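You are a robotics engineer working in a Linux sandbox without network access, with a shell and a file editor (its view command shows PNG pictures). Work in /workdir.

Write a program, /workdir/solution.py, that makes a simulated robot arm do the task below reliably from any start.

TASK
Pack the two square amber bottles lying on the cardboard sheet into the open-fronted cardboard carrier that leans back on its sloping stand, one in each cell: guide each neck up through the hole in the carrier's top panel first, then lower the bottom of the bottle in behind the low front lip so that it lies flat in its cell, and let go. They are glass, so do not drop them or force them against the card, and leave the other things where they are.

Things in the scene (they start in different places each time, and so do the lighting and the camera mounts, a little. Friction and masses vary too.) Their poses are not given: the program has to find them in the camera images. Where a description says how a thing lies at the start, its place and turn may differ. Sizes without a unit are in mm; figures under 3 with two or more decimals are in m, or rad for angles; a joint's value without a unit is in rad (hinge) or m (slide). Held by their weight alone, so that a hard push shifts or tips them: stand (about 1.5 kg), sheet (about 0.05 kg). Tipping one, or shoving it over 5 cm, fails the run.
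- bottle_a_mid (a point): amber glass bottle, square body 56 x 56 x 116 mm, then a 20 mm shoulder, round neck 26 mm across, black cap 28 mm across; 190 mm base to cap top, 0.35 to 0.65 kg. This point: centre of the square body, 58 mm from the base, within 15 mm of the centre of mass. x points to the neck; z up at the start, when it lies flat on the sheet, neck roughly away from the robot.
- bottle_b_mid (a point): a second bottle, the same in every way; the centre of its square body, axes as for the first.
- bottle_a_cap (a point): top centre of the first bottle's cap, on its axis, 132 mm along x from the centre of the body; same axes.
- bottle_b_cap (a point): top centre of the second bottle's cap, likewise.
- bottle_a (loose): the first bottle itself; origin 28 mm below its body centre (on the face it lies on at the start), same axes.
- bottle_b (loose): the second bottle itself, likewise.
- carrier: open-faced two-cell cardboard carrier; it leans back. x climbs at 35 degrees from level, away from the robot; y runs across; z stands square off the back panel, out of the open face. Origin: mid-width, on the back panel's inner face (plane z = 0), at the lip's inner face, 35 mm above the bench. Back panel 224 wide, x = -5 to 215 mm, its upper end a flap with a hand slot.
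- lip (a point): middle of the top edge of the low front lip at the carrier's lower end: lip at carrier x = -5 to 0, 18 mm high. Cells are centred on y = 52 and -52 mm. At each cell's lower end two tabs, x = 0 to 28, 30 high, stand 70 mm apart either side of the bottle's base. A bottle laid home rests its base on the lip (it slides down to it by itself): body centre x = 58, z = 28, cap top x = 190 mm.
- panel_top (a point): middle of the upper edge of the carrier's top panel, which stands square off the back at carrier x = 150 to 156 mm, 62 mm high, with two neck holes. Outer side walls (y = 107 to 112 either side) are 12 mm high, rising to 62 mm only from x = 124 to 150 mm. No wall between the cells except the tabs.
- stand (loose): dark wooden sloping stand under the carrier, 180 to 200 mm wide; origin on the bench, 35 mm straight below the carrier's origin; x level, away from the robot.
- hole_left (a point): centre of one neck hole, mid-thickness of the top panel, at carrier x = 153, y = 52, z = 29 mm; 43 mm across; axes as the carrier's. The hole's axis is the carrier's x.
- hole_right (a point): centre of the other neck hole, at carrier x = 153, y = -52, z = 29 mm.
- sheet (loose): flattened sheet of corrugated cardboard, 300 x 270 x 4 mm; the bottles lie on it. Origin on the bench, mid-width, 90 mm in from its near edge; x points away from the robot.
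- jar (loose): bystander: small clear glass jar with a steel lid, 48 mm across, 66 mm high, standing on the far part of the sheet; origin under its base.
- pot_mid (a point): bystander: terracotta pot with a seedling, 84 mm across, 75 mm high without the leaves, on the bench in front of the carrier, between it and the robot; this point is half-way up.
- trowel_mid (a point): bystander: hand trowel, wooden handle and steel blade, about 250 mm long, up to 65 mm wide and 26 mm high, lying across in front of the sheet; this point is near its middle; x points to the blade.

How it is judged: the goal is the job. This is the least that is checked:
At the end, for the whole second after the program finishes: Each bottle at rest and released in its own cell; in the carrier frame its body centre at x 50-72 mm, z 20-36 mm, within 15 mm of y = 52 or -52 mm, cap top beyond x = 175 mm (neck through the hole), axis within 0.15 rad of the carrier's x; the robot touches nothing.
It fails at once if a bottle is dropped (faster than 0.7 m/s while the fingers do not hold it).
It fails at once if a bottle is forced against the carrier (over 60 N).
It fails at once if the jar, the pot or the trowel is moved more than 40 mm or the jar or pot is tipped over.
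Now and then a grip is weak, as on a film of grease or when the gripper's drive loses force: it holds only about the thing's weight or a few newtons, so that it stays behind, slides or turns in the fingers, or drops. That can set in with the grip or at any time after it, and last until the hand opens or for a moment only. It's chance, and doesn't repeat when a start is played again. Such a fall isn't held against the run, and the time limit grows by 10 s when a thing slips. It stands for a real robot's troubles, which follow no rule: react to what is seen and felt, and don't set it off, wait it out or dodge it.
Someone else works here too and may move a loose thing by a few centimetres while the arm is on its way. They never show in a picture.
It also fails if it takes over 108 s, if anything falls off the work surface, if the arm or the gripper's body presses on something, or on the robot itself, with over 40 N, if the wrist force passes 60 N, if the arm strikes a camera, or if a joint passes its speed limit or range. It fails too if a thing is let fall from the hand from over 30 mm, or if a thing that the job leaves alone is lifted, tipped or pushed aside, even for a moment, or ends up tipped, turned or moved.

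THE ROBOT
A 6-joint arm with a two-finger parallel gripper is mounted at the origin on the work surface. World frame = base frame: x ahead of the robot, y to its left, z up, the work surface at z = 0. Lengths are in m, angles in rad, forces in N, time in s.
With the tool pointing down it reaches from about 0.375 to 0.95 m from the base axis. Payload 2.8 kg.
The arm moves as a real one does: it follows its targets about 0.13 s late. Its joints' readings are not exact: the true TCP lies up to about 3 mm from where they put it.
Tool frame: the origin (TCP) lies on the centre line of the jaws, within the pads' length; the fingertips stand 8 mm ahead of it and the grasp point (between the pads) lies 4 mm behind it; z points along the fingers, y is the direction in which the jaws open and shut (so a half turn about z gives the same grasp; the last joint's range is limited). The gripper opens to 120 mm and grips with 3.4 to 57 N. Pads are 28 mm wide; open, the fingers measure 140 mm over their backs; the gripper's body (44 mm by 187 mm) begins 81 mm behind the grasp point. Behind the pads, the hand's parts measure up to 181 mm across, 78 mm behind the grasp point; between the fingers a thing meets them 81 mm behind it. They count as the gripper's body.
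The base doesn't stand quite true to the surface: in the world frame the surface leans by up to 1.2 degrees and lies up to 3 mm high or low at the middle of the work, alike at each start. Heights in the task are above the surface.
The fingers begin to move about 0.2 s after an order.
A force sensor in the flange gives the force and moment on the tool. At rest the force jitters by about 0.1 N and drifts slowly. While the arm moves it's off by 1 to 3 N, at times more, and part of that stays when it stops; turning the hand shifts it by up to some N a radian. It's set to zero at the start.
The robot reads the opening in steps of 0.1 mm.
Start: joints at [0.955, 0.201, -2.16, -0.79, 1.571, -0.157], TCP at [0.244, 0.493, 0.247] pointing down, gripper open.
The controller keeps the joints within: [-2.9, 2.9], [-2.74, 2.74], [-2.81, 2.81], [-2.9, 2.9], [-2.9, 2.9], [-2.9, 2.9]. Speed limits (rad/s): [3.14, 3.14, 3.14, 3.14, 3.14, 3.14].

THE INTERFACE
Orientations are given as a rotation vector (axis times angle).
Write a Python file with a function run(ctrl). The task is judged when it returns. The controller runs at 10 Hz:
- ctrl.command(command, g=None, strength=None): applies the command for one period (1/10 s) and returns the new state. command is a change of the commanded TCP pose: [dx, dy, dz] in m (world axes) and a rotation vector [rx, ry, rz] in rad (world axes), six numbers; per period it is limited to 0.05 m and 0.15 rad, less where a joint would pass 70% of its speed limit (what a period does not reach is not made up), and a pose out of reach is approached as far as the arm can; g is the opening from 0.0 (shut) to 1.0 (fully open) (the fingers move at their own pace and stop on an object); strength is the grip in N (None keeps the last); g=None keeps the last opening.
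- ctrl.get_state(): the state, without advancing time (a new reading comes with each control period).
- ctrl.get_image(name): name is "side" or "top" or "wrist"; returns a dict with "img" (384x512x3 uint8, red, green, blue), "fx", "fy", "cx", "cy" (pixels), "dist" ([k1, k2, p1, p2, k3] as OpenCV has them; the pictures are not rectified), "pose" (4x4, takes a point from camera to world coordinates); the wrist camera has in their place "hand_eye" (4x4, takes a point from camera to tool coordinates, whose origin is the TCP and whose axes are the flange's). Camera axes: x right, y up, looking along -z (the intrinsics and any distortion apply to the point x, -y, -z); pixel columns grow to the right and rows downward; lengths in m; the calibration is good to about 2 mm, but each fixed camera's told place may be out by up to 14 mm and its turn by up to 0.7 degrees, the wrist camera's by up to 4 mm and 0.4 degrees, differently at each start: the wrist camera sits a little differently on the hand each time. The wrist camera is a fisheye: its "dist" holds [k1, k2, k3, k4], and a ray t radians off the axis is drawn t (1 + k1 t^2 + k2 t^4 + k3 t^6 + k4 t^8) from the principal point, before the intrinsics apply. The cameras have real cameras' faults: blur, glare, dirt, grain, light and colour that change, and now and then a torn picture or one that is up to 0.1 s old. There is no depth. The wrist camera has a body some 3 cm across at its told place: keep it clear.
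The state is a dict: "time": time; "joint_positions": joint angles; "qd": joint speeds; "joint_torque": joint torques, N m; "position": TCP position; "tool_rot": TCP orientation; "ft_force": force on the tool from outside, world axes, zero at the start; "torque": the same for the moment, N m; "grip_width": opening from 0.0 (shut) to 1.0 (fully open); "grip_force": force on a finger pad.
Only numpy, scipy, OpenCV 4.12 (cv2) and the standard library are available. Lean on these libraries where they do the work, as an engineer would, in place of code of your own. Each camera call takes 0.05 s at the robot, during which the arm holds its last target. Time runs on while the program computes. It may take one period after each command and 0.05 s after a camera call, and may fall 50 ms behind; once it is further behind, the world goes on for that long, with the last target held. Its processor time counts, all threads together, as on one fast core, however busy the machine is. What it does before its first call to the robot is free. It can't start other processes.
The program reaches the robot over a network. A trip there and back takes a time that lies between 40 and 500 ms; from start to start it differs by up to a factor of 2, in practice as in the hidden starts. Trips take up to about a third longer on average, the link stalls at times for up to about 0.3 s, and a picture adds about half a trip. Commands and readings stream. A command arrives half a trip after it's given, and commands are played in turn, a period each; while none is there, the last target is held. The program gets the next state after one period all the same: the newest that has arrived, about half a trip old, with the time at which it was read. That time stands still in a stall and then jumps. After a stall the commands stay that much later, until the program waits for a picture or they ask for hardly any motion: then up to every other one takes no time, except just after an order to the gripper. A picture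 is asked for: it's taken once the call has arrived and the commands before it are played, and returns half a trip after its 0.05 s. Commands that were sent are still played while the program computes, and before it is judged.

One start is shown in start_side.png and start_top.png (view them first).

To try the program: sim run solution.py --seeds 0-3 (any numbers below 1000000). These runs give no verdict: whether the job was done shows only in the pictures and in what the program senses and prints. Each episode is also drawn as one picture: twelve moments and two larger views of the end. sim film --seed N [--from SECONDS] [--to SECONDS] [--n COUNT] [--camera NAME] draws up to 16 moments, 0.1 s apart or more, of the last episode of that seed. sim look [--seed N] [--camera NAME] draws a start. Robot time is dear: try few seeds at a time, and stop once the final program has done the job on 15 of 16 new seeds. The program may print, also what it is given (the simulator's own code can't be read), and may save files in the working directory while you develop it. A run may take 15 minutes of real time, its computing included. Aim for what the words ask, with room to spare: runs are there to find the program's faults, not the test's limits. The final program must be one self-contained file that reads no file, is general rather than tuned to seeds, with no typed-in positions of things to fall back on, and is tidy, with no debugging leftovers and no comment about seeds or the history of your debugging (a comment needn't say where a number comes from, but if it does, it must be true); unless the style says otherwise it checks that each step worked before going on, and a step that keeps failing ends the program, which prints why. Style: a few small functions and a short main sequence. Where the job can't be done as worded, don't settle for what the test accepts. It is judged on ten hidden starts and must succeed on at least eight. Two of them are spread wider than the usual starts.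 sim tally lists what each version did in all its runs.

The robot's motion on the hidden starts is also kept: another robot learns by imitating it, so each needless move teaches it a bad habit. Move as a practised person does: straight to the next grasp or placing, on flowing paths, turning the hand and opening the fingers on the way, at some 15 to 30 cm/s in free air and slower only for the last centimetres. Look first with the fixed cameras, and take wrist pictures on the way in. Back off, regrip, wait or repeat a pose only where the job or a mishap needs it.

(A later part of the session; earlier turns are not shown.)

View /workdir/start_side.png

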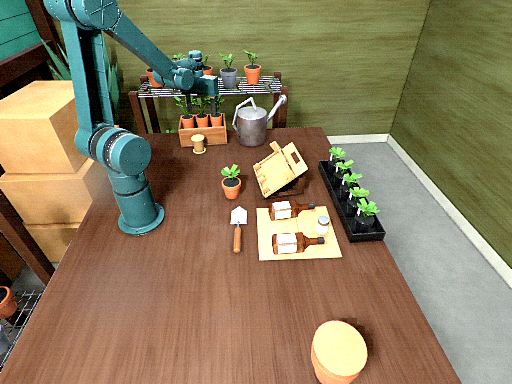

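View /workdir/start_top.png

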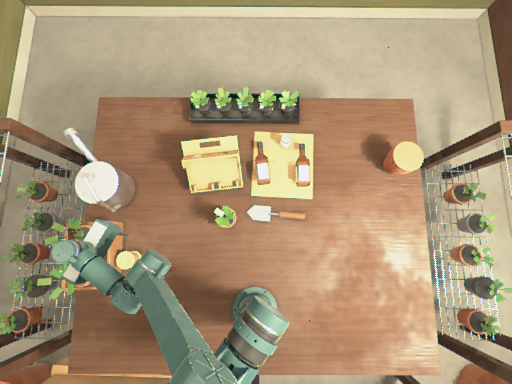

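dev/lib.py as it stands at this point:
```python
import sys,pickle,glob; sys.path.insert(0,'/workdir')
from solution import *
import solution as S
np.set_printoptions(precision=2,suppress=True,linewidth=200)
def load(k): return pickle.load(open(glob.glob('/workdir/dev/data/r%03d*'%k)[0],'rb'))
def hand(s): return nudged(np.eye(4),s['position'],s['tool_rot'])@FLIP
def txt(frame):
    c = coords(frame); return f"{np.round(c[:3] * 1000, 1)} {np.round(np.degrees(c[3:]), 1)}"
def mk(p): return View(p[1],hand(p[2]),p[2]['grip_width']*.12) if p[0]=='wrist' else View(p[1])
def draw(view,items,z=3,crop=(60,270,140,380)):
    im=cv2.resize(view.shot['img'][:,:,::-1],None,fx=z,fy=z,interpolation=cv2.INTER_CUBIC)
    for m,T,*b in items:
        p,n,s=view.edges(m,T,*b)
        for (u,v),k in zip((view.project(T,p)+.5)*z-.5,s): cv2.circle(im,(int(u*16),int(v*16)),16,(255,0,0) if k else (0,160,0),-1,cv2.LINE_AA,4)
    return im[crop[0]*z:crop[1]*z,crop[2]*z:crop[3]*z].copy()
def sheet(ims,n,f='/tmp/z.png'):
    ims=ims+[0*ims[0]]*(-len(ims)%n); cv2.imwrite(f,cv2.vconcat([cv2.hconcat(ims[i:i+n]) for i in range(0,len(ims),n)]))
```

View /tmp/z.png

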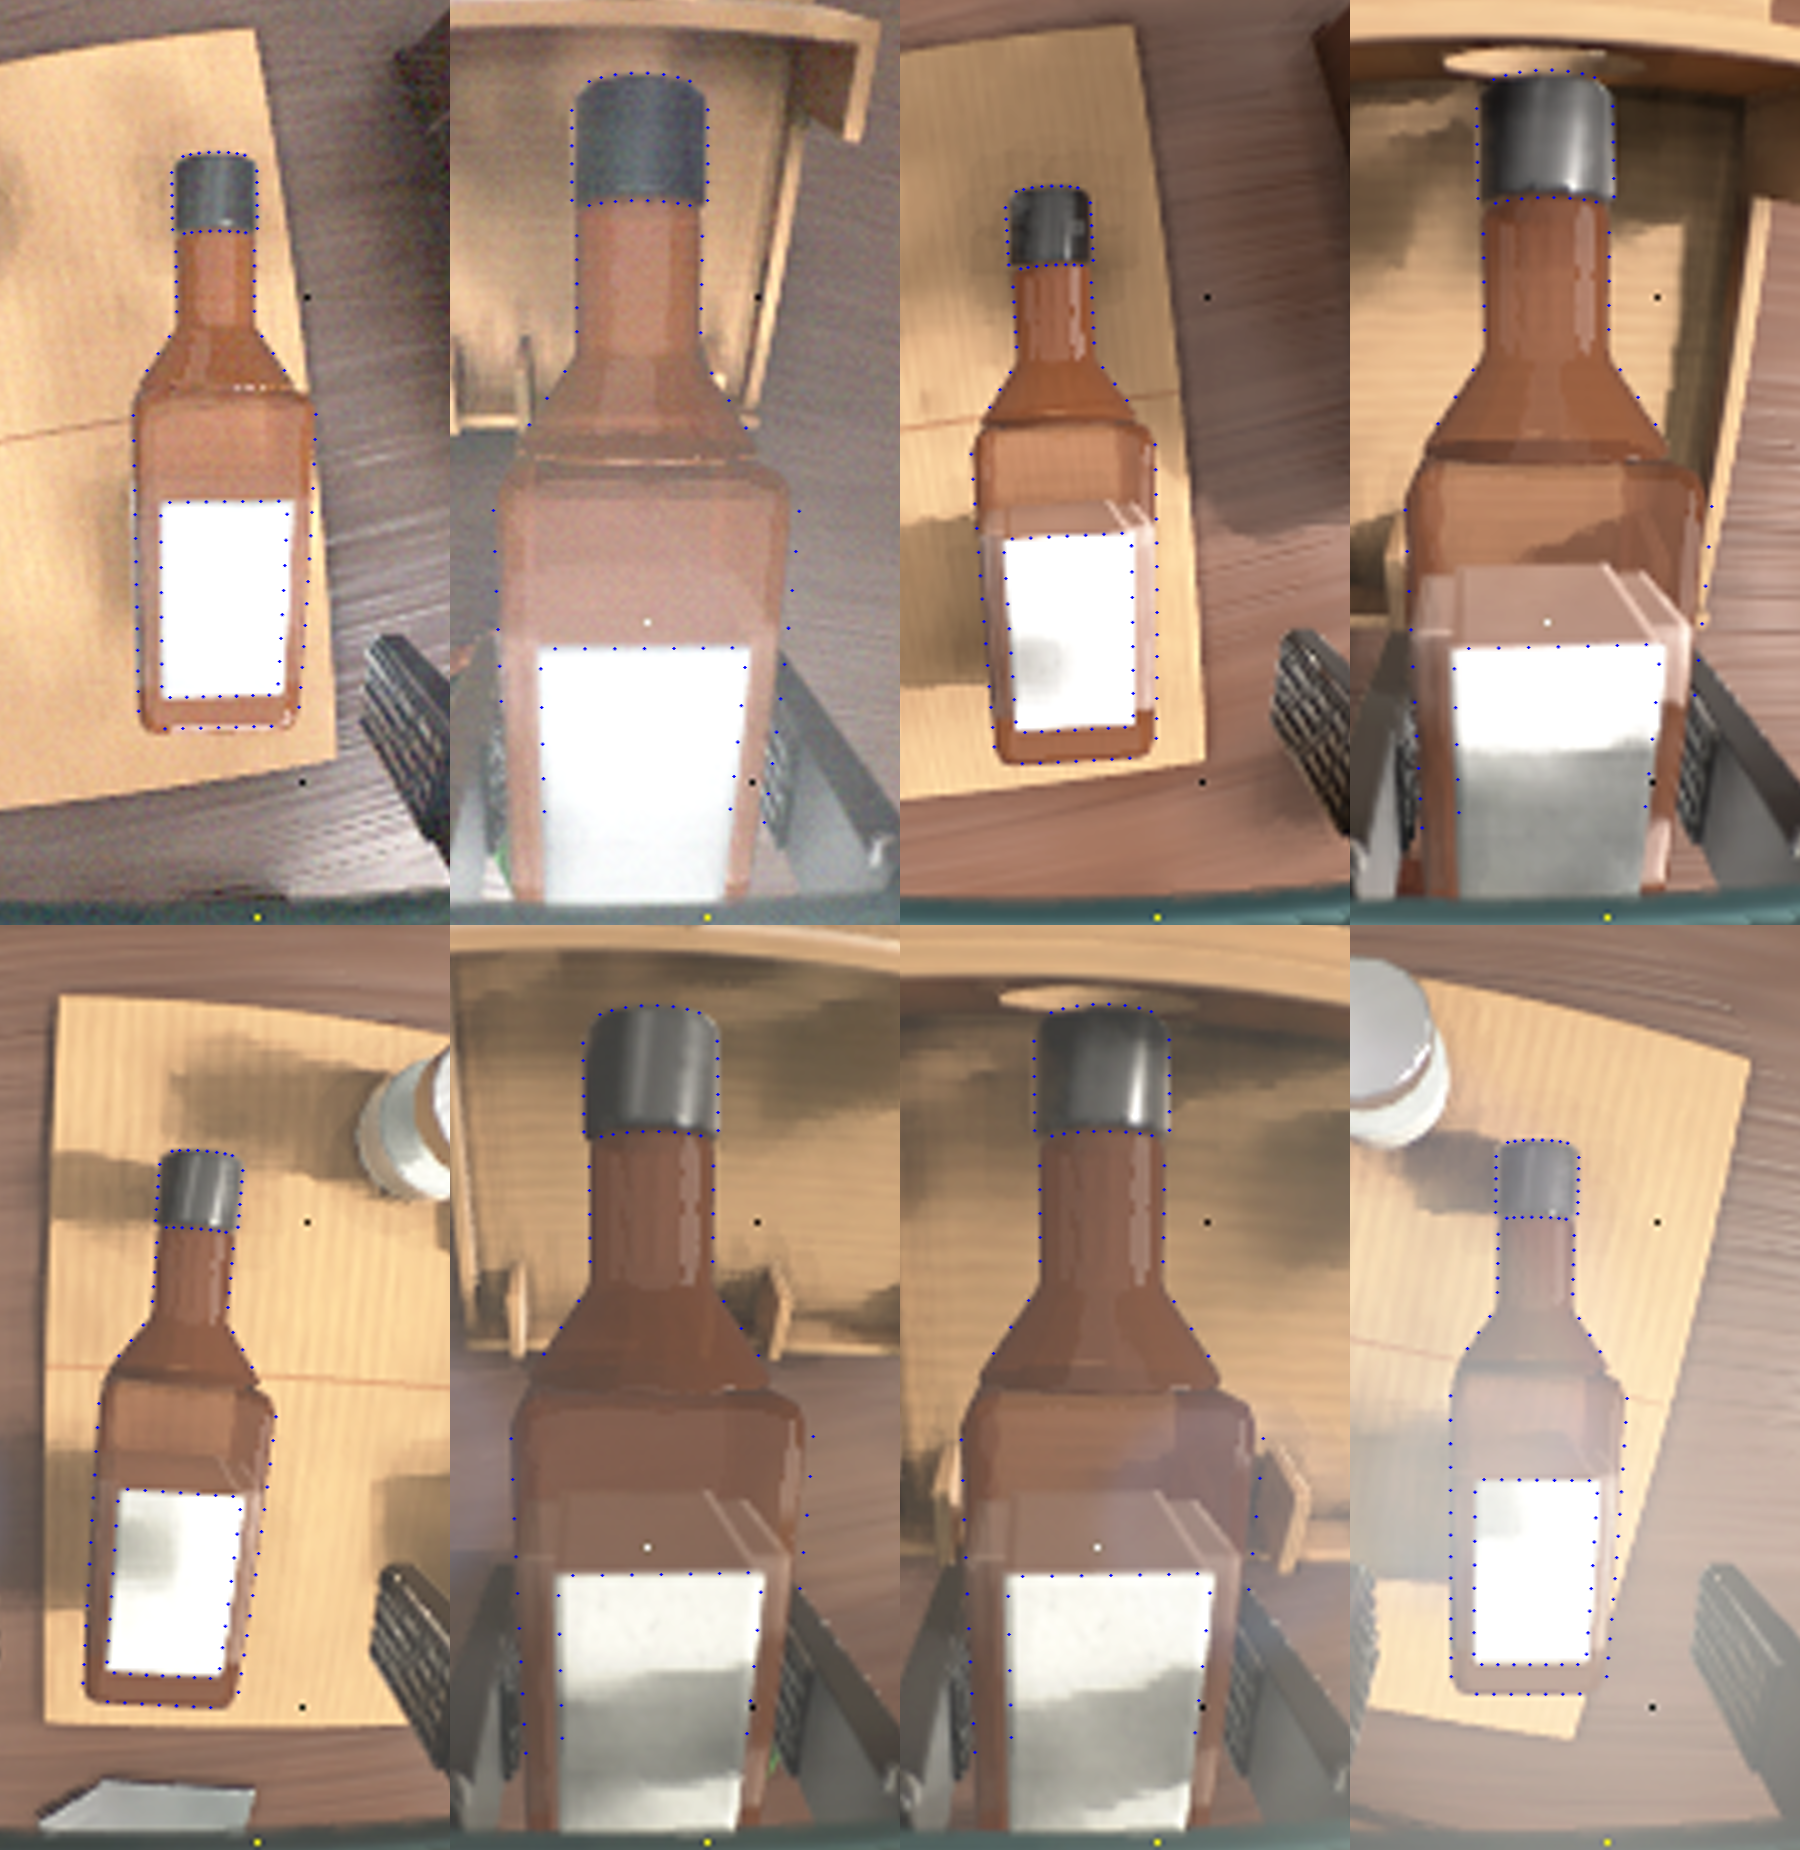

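```bash
cd /workdir/dev; cat > t9.py <<'E'
from lib import *
from scipy.optimize import least_squares
def jac(q):
    f=forward(q); return np.array([difference(forward(q+1e-5*e),f) for e in np.eye(6)]).T/1e-5
def joints(log):
    T=forward(START_JOINTS); q=START_JOINTS.copy(); Q=[]
    for c,g,s in log:
        T=nudged(T,c[:3],c[3:])
        for _ in range(2): q=q+np.linalg.solve(jac(q),difference(T,forward(q)))
        Q.append(q)
    return np.array(Q)
if __name__=='__main__':
  W=1900; img=np.full((1500,W,3),255,np.uint8)
  log,pics=load(1); Q=joints(log); t=np.array([s['time'] for _,_,s in log]); M=np.array([s['joint_positions'] for _,_,s in log])
  best=min((np.abs(np.array([np.interp(np.arange(len(t))-d,np.arange(len(t)),Q[:,j]) for j in range(6)]).T-M)[:,3:].mean(),d) for d in np.arange(1.5,4,.05)); print(best); d=best[1]
  Rf=np.array([np.interp(np.arange(len(t))-d,np.arange(len(t)),Q[:,j]) for j in range(6)]).T
  V=np.gradient(Rf,axis=0)*10; E=M-Rf
  n=150
  for j in range(5):
    y0=150+300*j; cv2.line(img,(0,y0),(W,y0),(200,200,200))
    for k in (-10,-5,5,10): cv2.line(img,(0,y0-10*k),(W,y0-10*k),(235,235,235))
    x=np.arange(n)*W/n
    cv2.polylines(img,[np.c_[x,y0-E[:n,j]*1e4].astype(np.int32)],False,(0,0,255),2)
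    cv2.polylines(img,[np.c_[x,y0-np.clip(np.arcsinh(V[:n,j]*50)*35,-145,145)].astype(np.int32)],False,(255,0,0),1)
  cv2.imwrite('/tmp/z.png',img)
E
python3 t9.py
cat > t10.py <<'E'
from lib import *
from scipy.optimize import minimize
DIM.update(corner=27.,l0=-45.,l1=23.,lw=20.3,cap0=107.,sh=26.5)
data=[]
for k in range(3):
    log,pics=load(k); C=None
    for i in (5,9):
        v=mk(pics[i]); cell=None
        best=max((refine(v,carrier_edges,v.hand@inv(threaded(c,.04,0))@pose((0,0,.004)),[.01,.01,.01,.02,.02,.02],[(v.hand@pose(.004*Z),BOTTLE)])+(c,) for c in (CELL_Y,-CELL_Y)),key=lambda f:f[0])
        C=best[1]; bl=[(C,CARRIER[3:4])]
        T=refine(v,bottle_edges,C@threaded(best[2],.038,0),[.01,.01,.005,.02,.05,.05],bl)[1]
        r=coords(inv(C)@T); print(k,round(best[0],2),txt(C),txt(inv(C)@T))
        data.append((v,C@pose((r[0],r[1],.028),r[3]),bl))
    c=coords(C); n=np.array([.004,-.016,1]);
    for i in (2,6):
        v=mk(pics[i]); T=track(v,bottle_edges,nudged(v.hand,-.08*Z))[1]; r=coords(T)
        z=c[2]-.003-n[:2]@(r[:2]-c[:2]); print('  hover',txt(T),round(z*1000,1))
        data.append((v,pose((r[0],r[1],z),r[3],-.004,.016),[]))
tight=[.01,.01,.0001,.002,.002,.05]
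def total(): return np.mean([refine(v,bottle_edges,T,tight,b)[0] for v,T,b in data])
data=[(v,refine(v,bottle_edges,T,tight,b)[1],b) for v,T,b in data]
for rep in range(3):
  for key in ('lw','l1','l0','cap0','corner','sh','rn','rc','top','base'):
    st=.3 if key in('lw','corner','rn','rc') else .7
    vals=DIM[key]+st*np.arange(-3,4); r=[]
    for x in vals: DIM[key]=x; r.append(total())
    r=cv2.GaussianBlur(np.array(r),(1,3),0).ravel(); DIM[key]=round(float(vals[np.argmax(r)]),1)
  print(total(),DIM)
  data=[(v,refine(v,bottle_edges,T,tight,b)[1],b) for v,T,b in data]
for v,T,b in data:
    sc,F=refine(v,bottle_edges,T,[.01,.01,.01,.02,.05,.05],b); print(round(sc,2),txt(inv(T)@F), txt(inv(b[0][0])@F) if b else '')
E
OMP_NUM_THREADS=1 python3 t10.py
```

View /tmp/z.png

```text
(np.float64(0.0026537894642707453), np.float64(3.2500000000000018))
0 0.66 [ 560.9 -159.1   31.8] [ 9.1 34.8  1.4] [ 58.6 -47.5  31. ] [-0.4 -3.8  0.1]
0 0.68 [ 558.5 -161.1   33.8] [ 9.4 34.4  2.1] [59.3 54.1 24.5] [ 1.5 -1.6  1.3]
  hover [558.5  75.5  28.6] [-12.7  -0.    1.3] 34.6
  hover [539.5 255.5  32. ] [-9.4  0.1 -0.2] 37.5
1 0.75 [ 548.2 -174.7   33.9] [ 0.9 34.7  1.7] [ 58.3 -55.2  27.4] [-0.1 -2.2 -0. ]
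1 0.6 [ 546.8 -174.9   34. ] [ 1.  34.4  1.9] [58.7 49.7 24.4] [-0.3 -1.3 -0.2]
  hover [546.   64.7  31.5] [-10.6  -1.1   0.1] 34.9
  hover [545.4 232.8  34.5] [-8.8 -1.2  0.1] 37.5
2 0.7 [550.6 215.3  38.3] [-10.6  34.5   1.4] [58.5 47.4 24.6] [-0.  -0.4 -0.1]
2 0.67 [551.7 214.9  36.5] [-10.5  34.6   1. ] [ 58.1 -55.9  25.9] [-0.1 -1.1 -0.2]
  hover [563.4 -93.9  26.5] [-8.6 -0.9  0. ] 28.5
  hover [ 549.2 -266.2   24. ] [ 4.1 -0.8  0.1] 25.8
0.6512815051107363 {'corner': 27.9, 'l0': -42.9, 'l1': 25.1, 'lw': 19.4, 'cap0': 107.0, 'sh': 27.9, 'base': -57.3, 'top': 131.3, 'rn': 13.6, 'rc': 13.7}
0.6613189618471104 {'corner': 27.9, 'l0': -40.8, 'l1': 25.1, 'lw': 19.7, 'cap0': 107.0, 'sh': 27.2, 'base': -56.6, 'top': 131.3, 'rn': 13.3, 'rc': 13.4}
0.663946854324963 {'corner': 27.6, 'l0': -41.5, 'l1': 25.1, 'lw': 20.0, 'cap0': 107.0, 'sh': 26.5, 'base': -56.6, 'top': 130.6, 'rn': 13.0, 'rc': 13.4}
0.57 [ 0.  -0.3  2.3] [ 0.1 -1.   0.2] [ 58.2 -47.8  30.6] [-0.1 -1.   0.3]
0.55 [ 0.4 -0.5 -2.9] [0.2 0.2 0.1] [58.9 58.2 25.4] [-0.3  0.1 -1.3]
0.85 [ 0.  -0.2 -2.3] [0.2 2.  0.6] 
0.83 [-0.  -0.1 -0.7] [ 0.2  0.9 -0.1] 
0.54 [0.  0.1 1.2] [-0.1 -0.9 -0. ] [ 58.1 -55.1  29.4] [ 0.  -0.9  0.1]
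0.51 [-0.1 -0.3 -2.3] [ 0.1  0.7 -0.1] [58.5 49.9 25.7] [-0.1  0.6  0. ]
0.76 [0.  0.  0.1] [0.  0.4 0.1] 
0.83 [ 0.2 -0.1  0.9] [ 0.1  0.2 -0.1] 
0.58 [-0.  -0.1 -1.6] [0.1 1.  0. ] [58.3 47.9 26.4] [ 0.   0.9 -0. ]
0.48 [0.  0.  0.5] [-0.  -0.2 -0. ] [ 57.9 -55.6  28.6] [-0.  -0.3  0. ]
0.87 [0.6 0.2 1.6] [ 0.1  1.  -0.1] 
0.79 [0.5 0.1 2. ] [ 0.1  1.1 -0. ]
```

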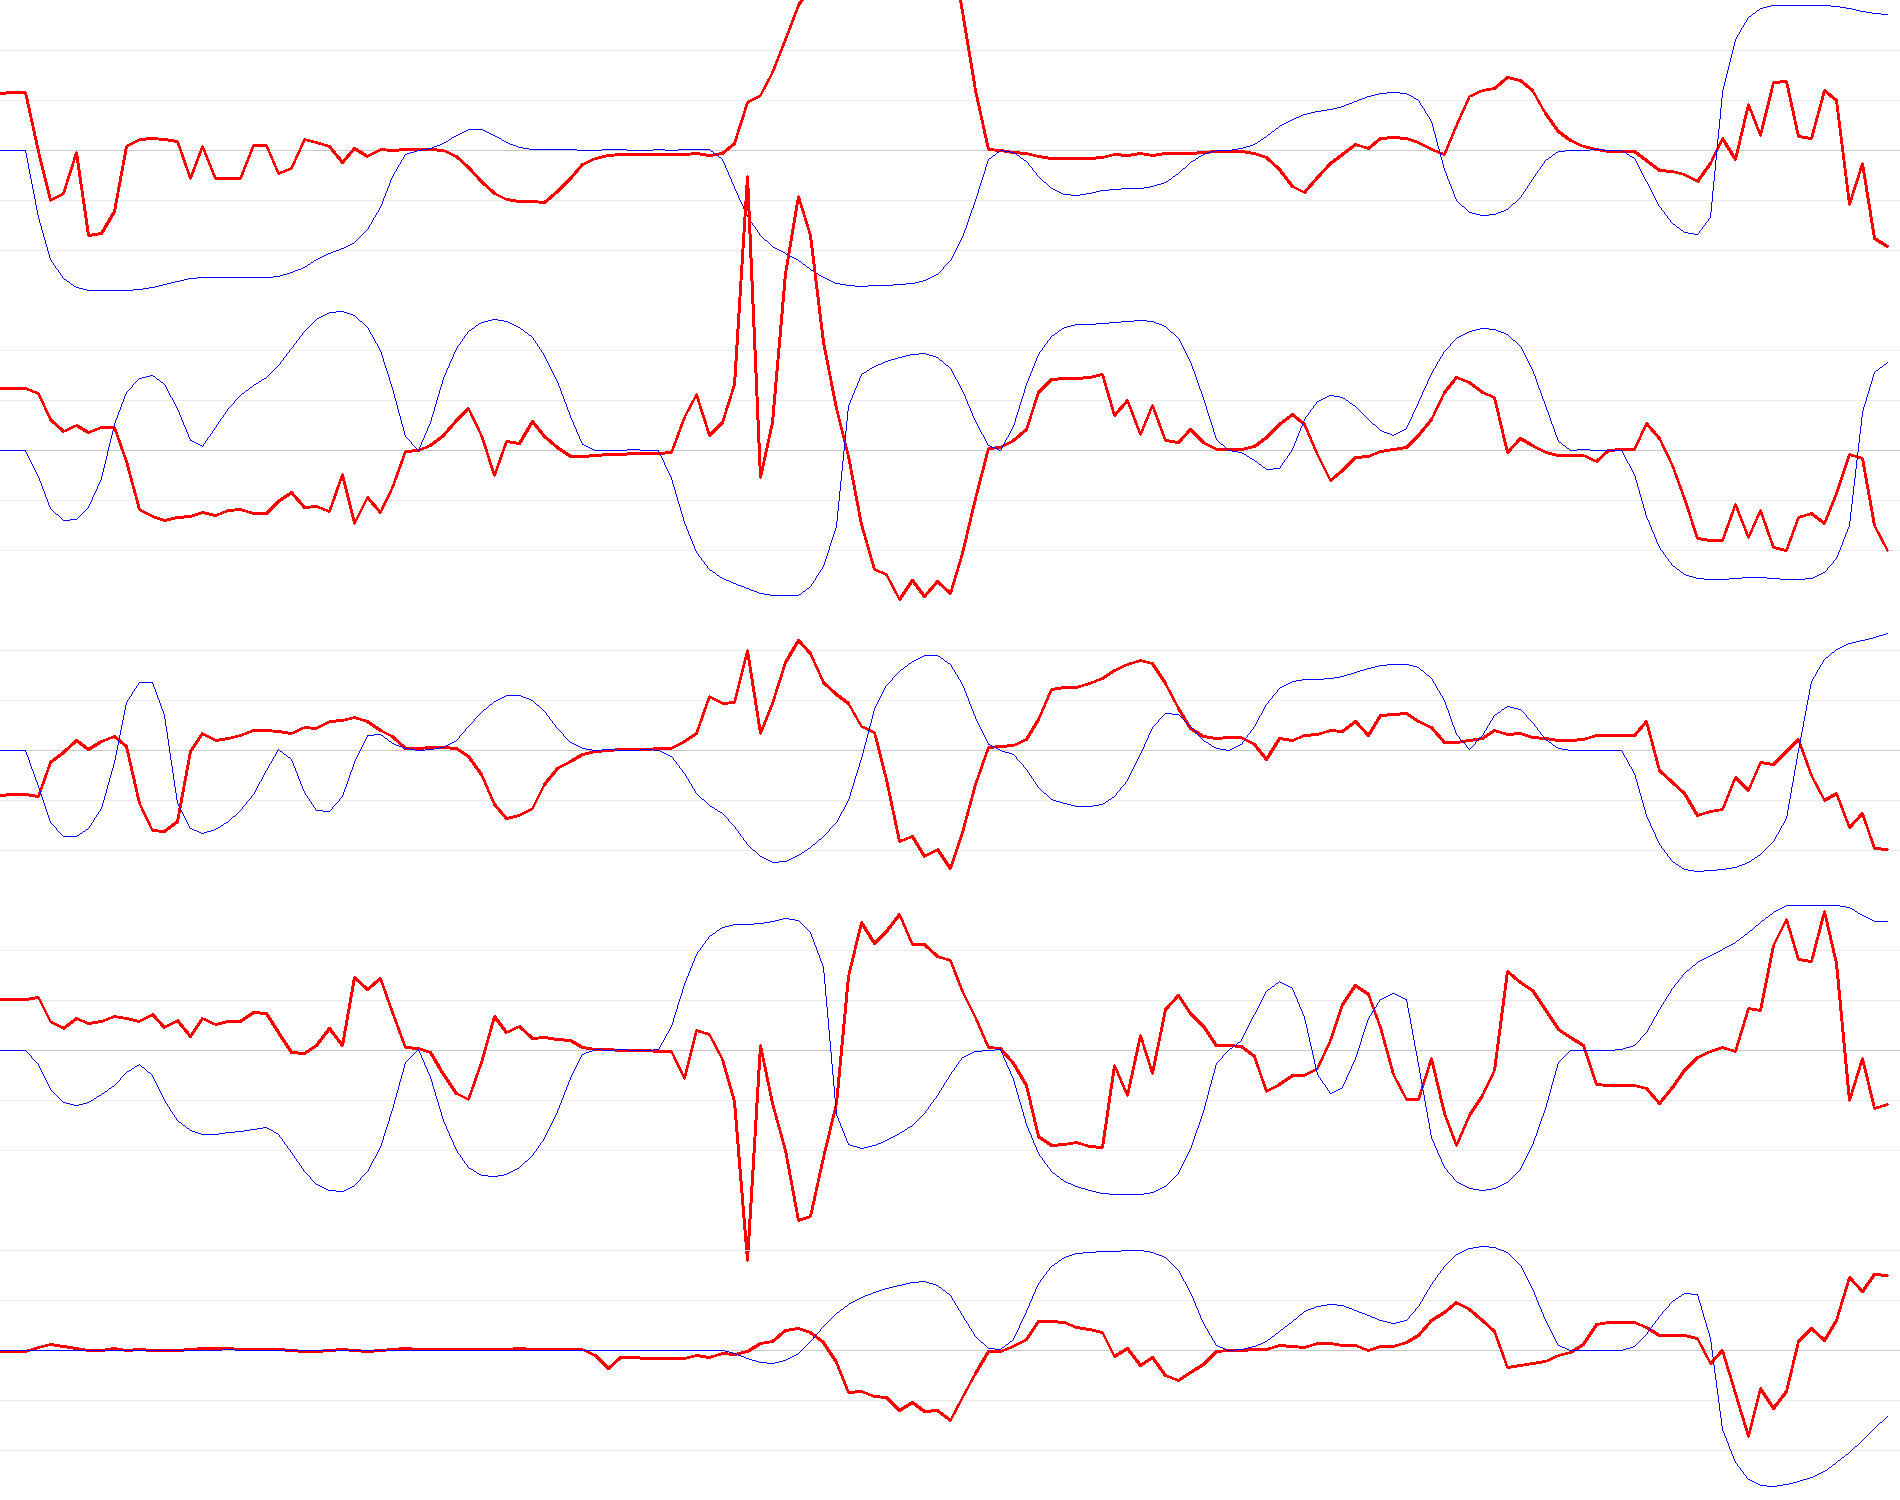

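```bash
cd /workdir/dev; cat > t11.py <<'E'
from lib import *
from multiprocessing import Pool
DIM.update(corner=27.3,l0=-42.,l1=24.5,lw=20.,cap0=107.,sh=26.5,base=-57,top=131,rn=13,rc=13.5)
o,l=pickle.load(open('data/p1.pkl','rb'))
def setmix(v,mix):
    mix=np.array(mix,float); mix/=np.abs(mix).sum()
    grey=cv2.GaussianBlur(cv2.transform(v.image,mix[None]),(0,0),.7)
    du, dv = cv2.Sobel(grey, -1, 1, 0, scale=1 / 8), cv2.Sobel(grey, -1, 0, 1, scale=1 / 8)
    slope = cv2.magnitude(du, dv); n=max(float(np.median(slope[60:260, 130:380])), 0.2); sc=np.hypot(slope,3*n); v.gradient=cv2.merge([du/sc,dv/sc])
CM=[(1,1,1),(0,1,0),(1,1,-.5),(.5,1,-.7),(.5,1,-1),(0,1,-.6)]
BM=[(1,1,1),(0,1,1),(0,0,1),(-.3,1,1),(-.6,1,1),(0,1,0)]
def job(s):
    sh=dict(o[0]); sh['img']=cv2.imread(f'looks/top_{s}.png')[:,:,::-1].copy(); v=View(sh)
    shifts=grid(.15*X,.21*Y,.006); out=[]
    for mix in CM:
        setmix(v,mix); cs=[]
        for y in (-.22,.22):
            fr=[pose((.55,y,.035),a,SLOPE) for a in np.arange(-.36,.37,.06)]; cs+=peaks(scan(v,carrier_edges,fr,shifts),fr,shifts,2,.05)
        cs.sort(key=lambda c:-c[0]); out.append(cs[0][0]-cs[1][0])
        if mix==CM[2]: C=cs[0][1]
    for mix in BM:
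        setmix(v,mix); fr=[pose((.55,-.22*np.sign(C[1,3]),.032),a) for a in np.arange(-.56,.57,.08)]
        b=peaks(scan(v,bottle_edges,fr,shifts),fr,shifts,3,.06); out.append(b[1][0]-b[2][0])
        if mix==BM[1]: B=b
    pts=box_lines(np.array([((-.022,.022),(-.0935,.0935),(.085,.14))]),.004)[:,:3]; cl=1
    for _,T in B[:2]:
        p=carry(inv(C)@nudged(T,-.004*Z),pts); d=np.maximum(np.maximum(CARRIER[None,:,:,0]-p[:,None],p[:,None]-CARRIER[None,:,:,1]),0); cl=min(cl,norm(d,axis=2).min())
    return out+[cl]
a=np.array(Pool(4).map(job,range(120)))
for i,m in enumerate(CM+BM): print(m,np.sort(a[:,i])[:6],np.argsort(a[:,i])[:4],np.median(a[:,i]).round(2))
print(np.sort(a[:,-1])[:12]*1000,np.argsort(a[:,-1])[:12])
E
OMP_NUM_THREADS=1 python3 t11.py
```

```text
(1, 1, 1) [0.1  0.16 0.17 0.21 0.22 0.23] [ 22 112  65  63] 0.38
(0, 1, 0) [0.15 0.16 0.17 0.23 0.24 0.24] [112  65  22  71] 0.4
(1, 1, -0.5) [0.16 0.18 0.21 0.24 0.24 0.25] [112  65  22  71] 0.39
(0.5, 1, -0.7) [0.14 0.16 0.21 0.22 0.22 0.22] [ 65 112  71   6] 0.39
(0.5, 1, -1) [0.09 0.16 0.18 0.18 0.18 0.19] [ 65 112   6   9] 0.38
(0, 1, -0.6) [0.11 0.14 0.18 0.22 0.22 0.23] [ 65 112   6 100] 0.4
(1, 1, 1) [0.01 0.04 0.04 0.04 0.04 0.05] [99 65 40 17] 0.16
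(0, 1, 1) [0.   0.   0.   0.03 0.04 0.04] [ 99  40  17 105] 0.13
(0, 0, 1) [0.   0.   0.   0.   0.01 0.01] [ 54  37 107  65] 0.09
(-0.3, 1, 1) [0.   0.   0.   0.02 0.03 0.03] [17 99 40 37] 0.12
(-0.6, 1, 1) [0.   0.   0.01 0.01 0.01 0.02] [99 17 31 35] 0.11
(0, 1, 0) [0.07 0.07 0.07 0.07 0.07 0.07] [99 95 27 17] 0.18
[31.51 36.12 46.42 46.48 46.95 46.97 47.52 49.9  51.12 57.92 58.58 60.25] [ 60  11   0  99  62  27   9   1  84 114  98  42]
```

```bash
cd /workdir/dev; cat > t12.py <<'E'
exec(open('t11.py').read().split('CM=')[0])
from scipy.ndimage import maximum_filter
def job(s):
    vs=[]
    for k,n in enumerate(('top','side')):
        sh=dict(o[k]); sh['img']=cv2.imread(f'looks/{n}_{s}.png')[:,:,::-1].copy(); v=View(sh); setmix(v,(0,1,0)); vs.append(v)
    shifts=grid(.15*X,.21*Y,.006); shp=(-1,51,71); out=[]; cs=[[],[]]
    for y in (-.22,.22):
        fr=[pose((.55,y,.035),a,SLOPE) for a in np.arange(-.36,.37,.06)]
        a,b=(scan(v,carrier_edges,fr,shifts) for v in vs); b=maximum_filter(b.reshape(shp),(3,13,13)).reshape(a.shape)
        cs[0]+=peaks(a,fr,shifts,2,.06); cs[1]+=peaks(a+b,fr,shifts,2,.06)
    for c in cs: c.sort(key=lambda c:-c[0]); out.append(c[0][0]-c[1][0])
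    C=cs[1][0][1]; dis=norm(C[:3,3]-cs[0][0][1][:3,3])
    fr=[pose((.55,-.22*np.sign(C[1,3]),.032),a) for a in np.arange(-.56,.57,.08)]
    a,b=(scan(v,bottle_edges,fr,shifts) for v in vs); b=maximum_filter(b.reshape(shp),(3,13,13)).reshape(a.shape)
    B=[]
    for m in (a,a+b,a+.5*b):
        p=peaks(m,fr,shifts,3,.07); out.append(p[1][0]-p[2][0]); B.append(p)
    dis=max([dis]+[min(norm(p[1][:3,3]-q[1][:3,3]) for q in B[0][:2]) for p in B[1][:2]])
    r=[refine(vs[0],bottle_edges,T,[.01,.01,.001,.001,.001,.1])[0] for _,T in B[0]]; out.append(min(r[:2])-r[2])
    im=draw(vs[0],[(bottle_edges,T) for _,T in B[0]],2,(95,245,150,360))
    return out+[-dis],im
R=Pool(4).map(job,range(120)); a=np.array([r[0] for r in R])
for i in range(a.shape[1]): print(i,np.sort(a[:,i])[:6],np.argsort(a[:,i])[:4],np.median(a[:,i]).round(2))
sheet([R[i][1] for i in np.argsort(a[:,2])[:8]],4)
E
OMP_NUM_THREADS=1 python3 t12.py
```

View /tmp/z.png

```text
0 [0.15 0.16 0.17 0.23 0.24 0.25] [112  65  22  71] 0.4
1 [0.04 0.12 0.17 0.17 0.18 0.2 ] [65 36 76 80] 0.6
2 [0.07 0.07 0.07 0.07 0.07 0.08] [ 99  27  17 105] 0.18
3 [0.   0.01 0.01 0.02 0.03 0.03] [112  19  22  61] 0.24
4 [0.02 0.03 0.03 0.03 0.04 0.07] [10 80 65 93] 0.26
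5 [0.13 0.14 0.15 0.2  0.21 0.22] [ 54  85  17 105] 0.38
6 [-0.11 -0.09 -0.09 -0.09 -0.09 -0.08] [ 19  10  80 112] 0.0
```

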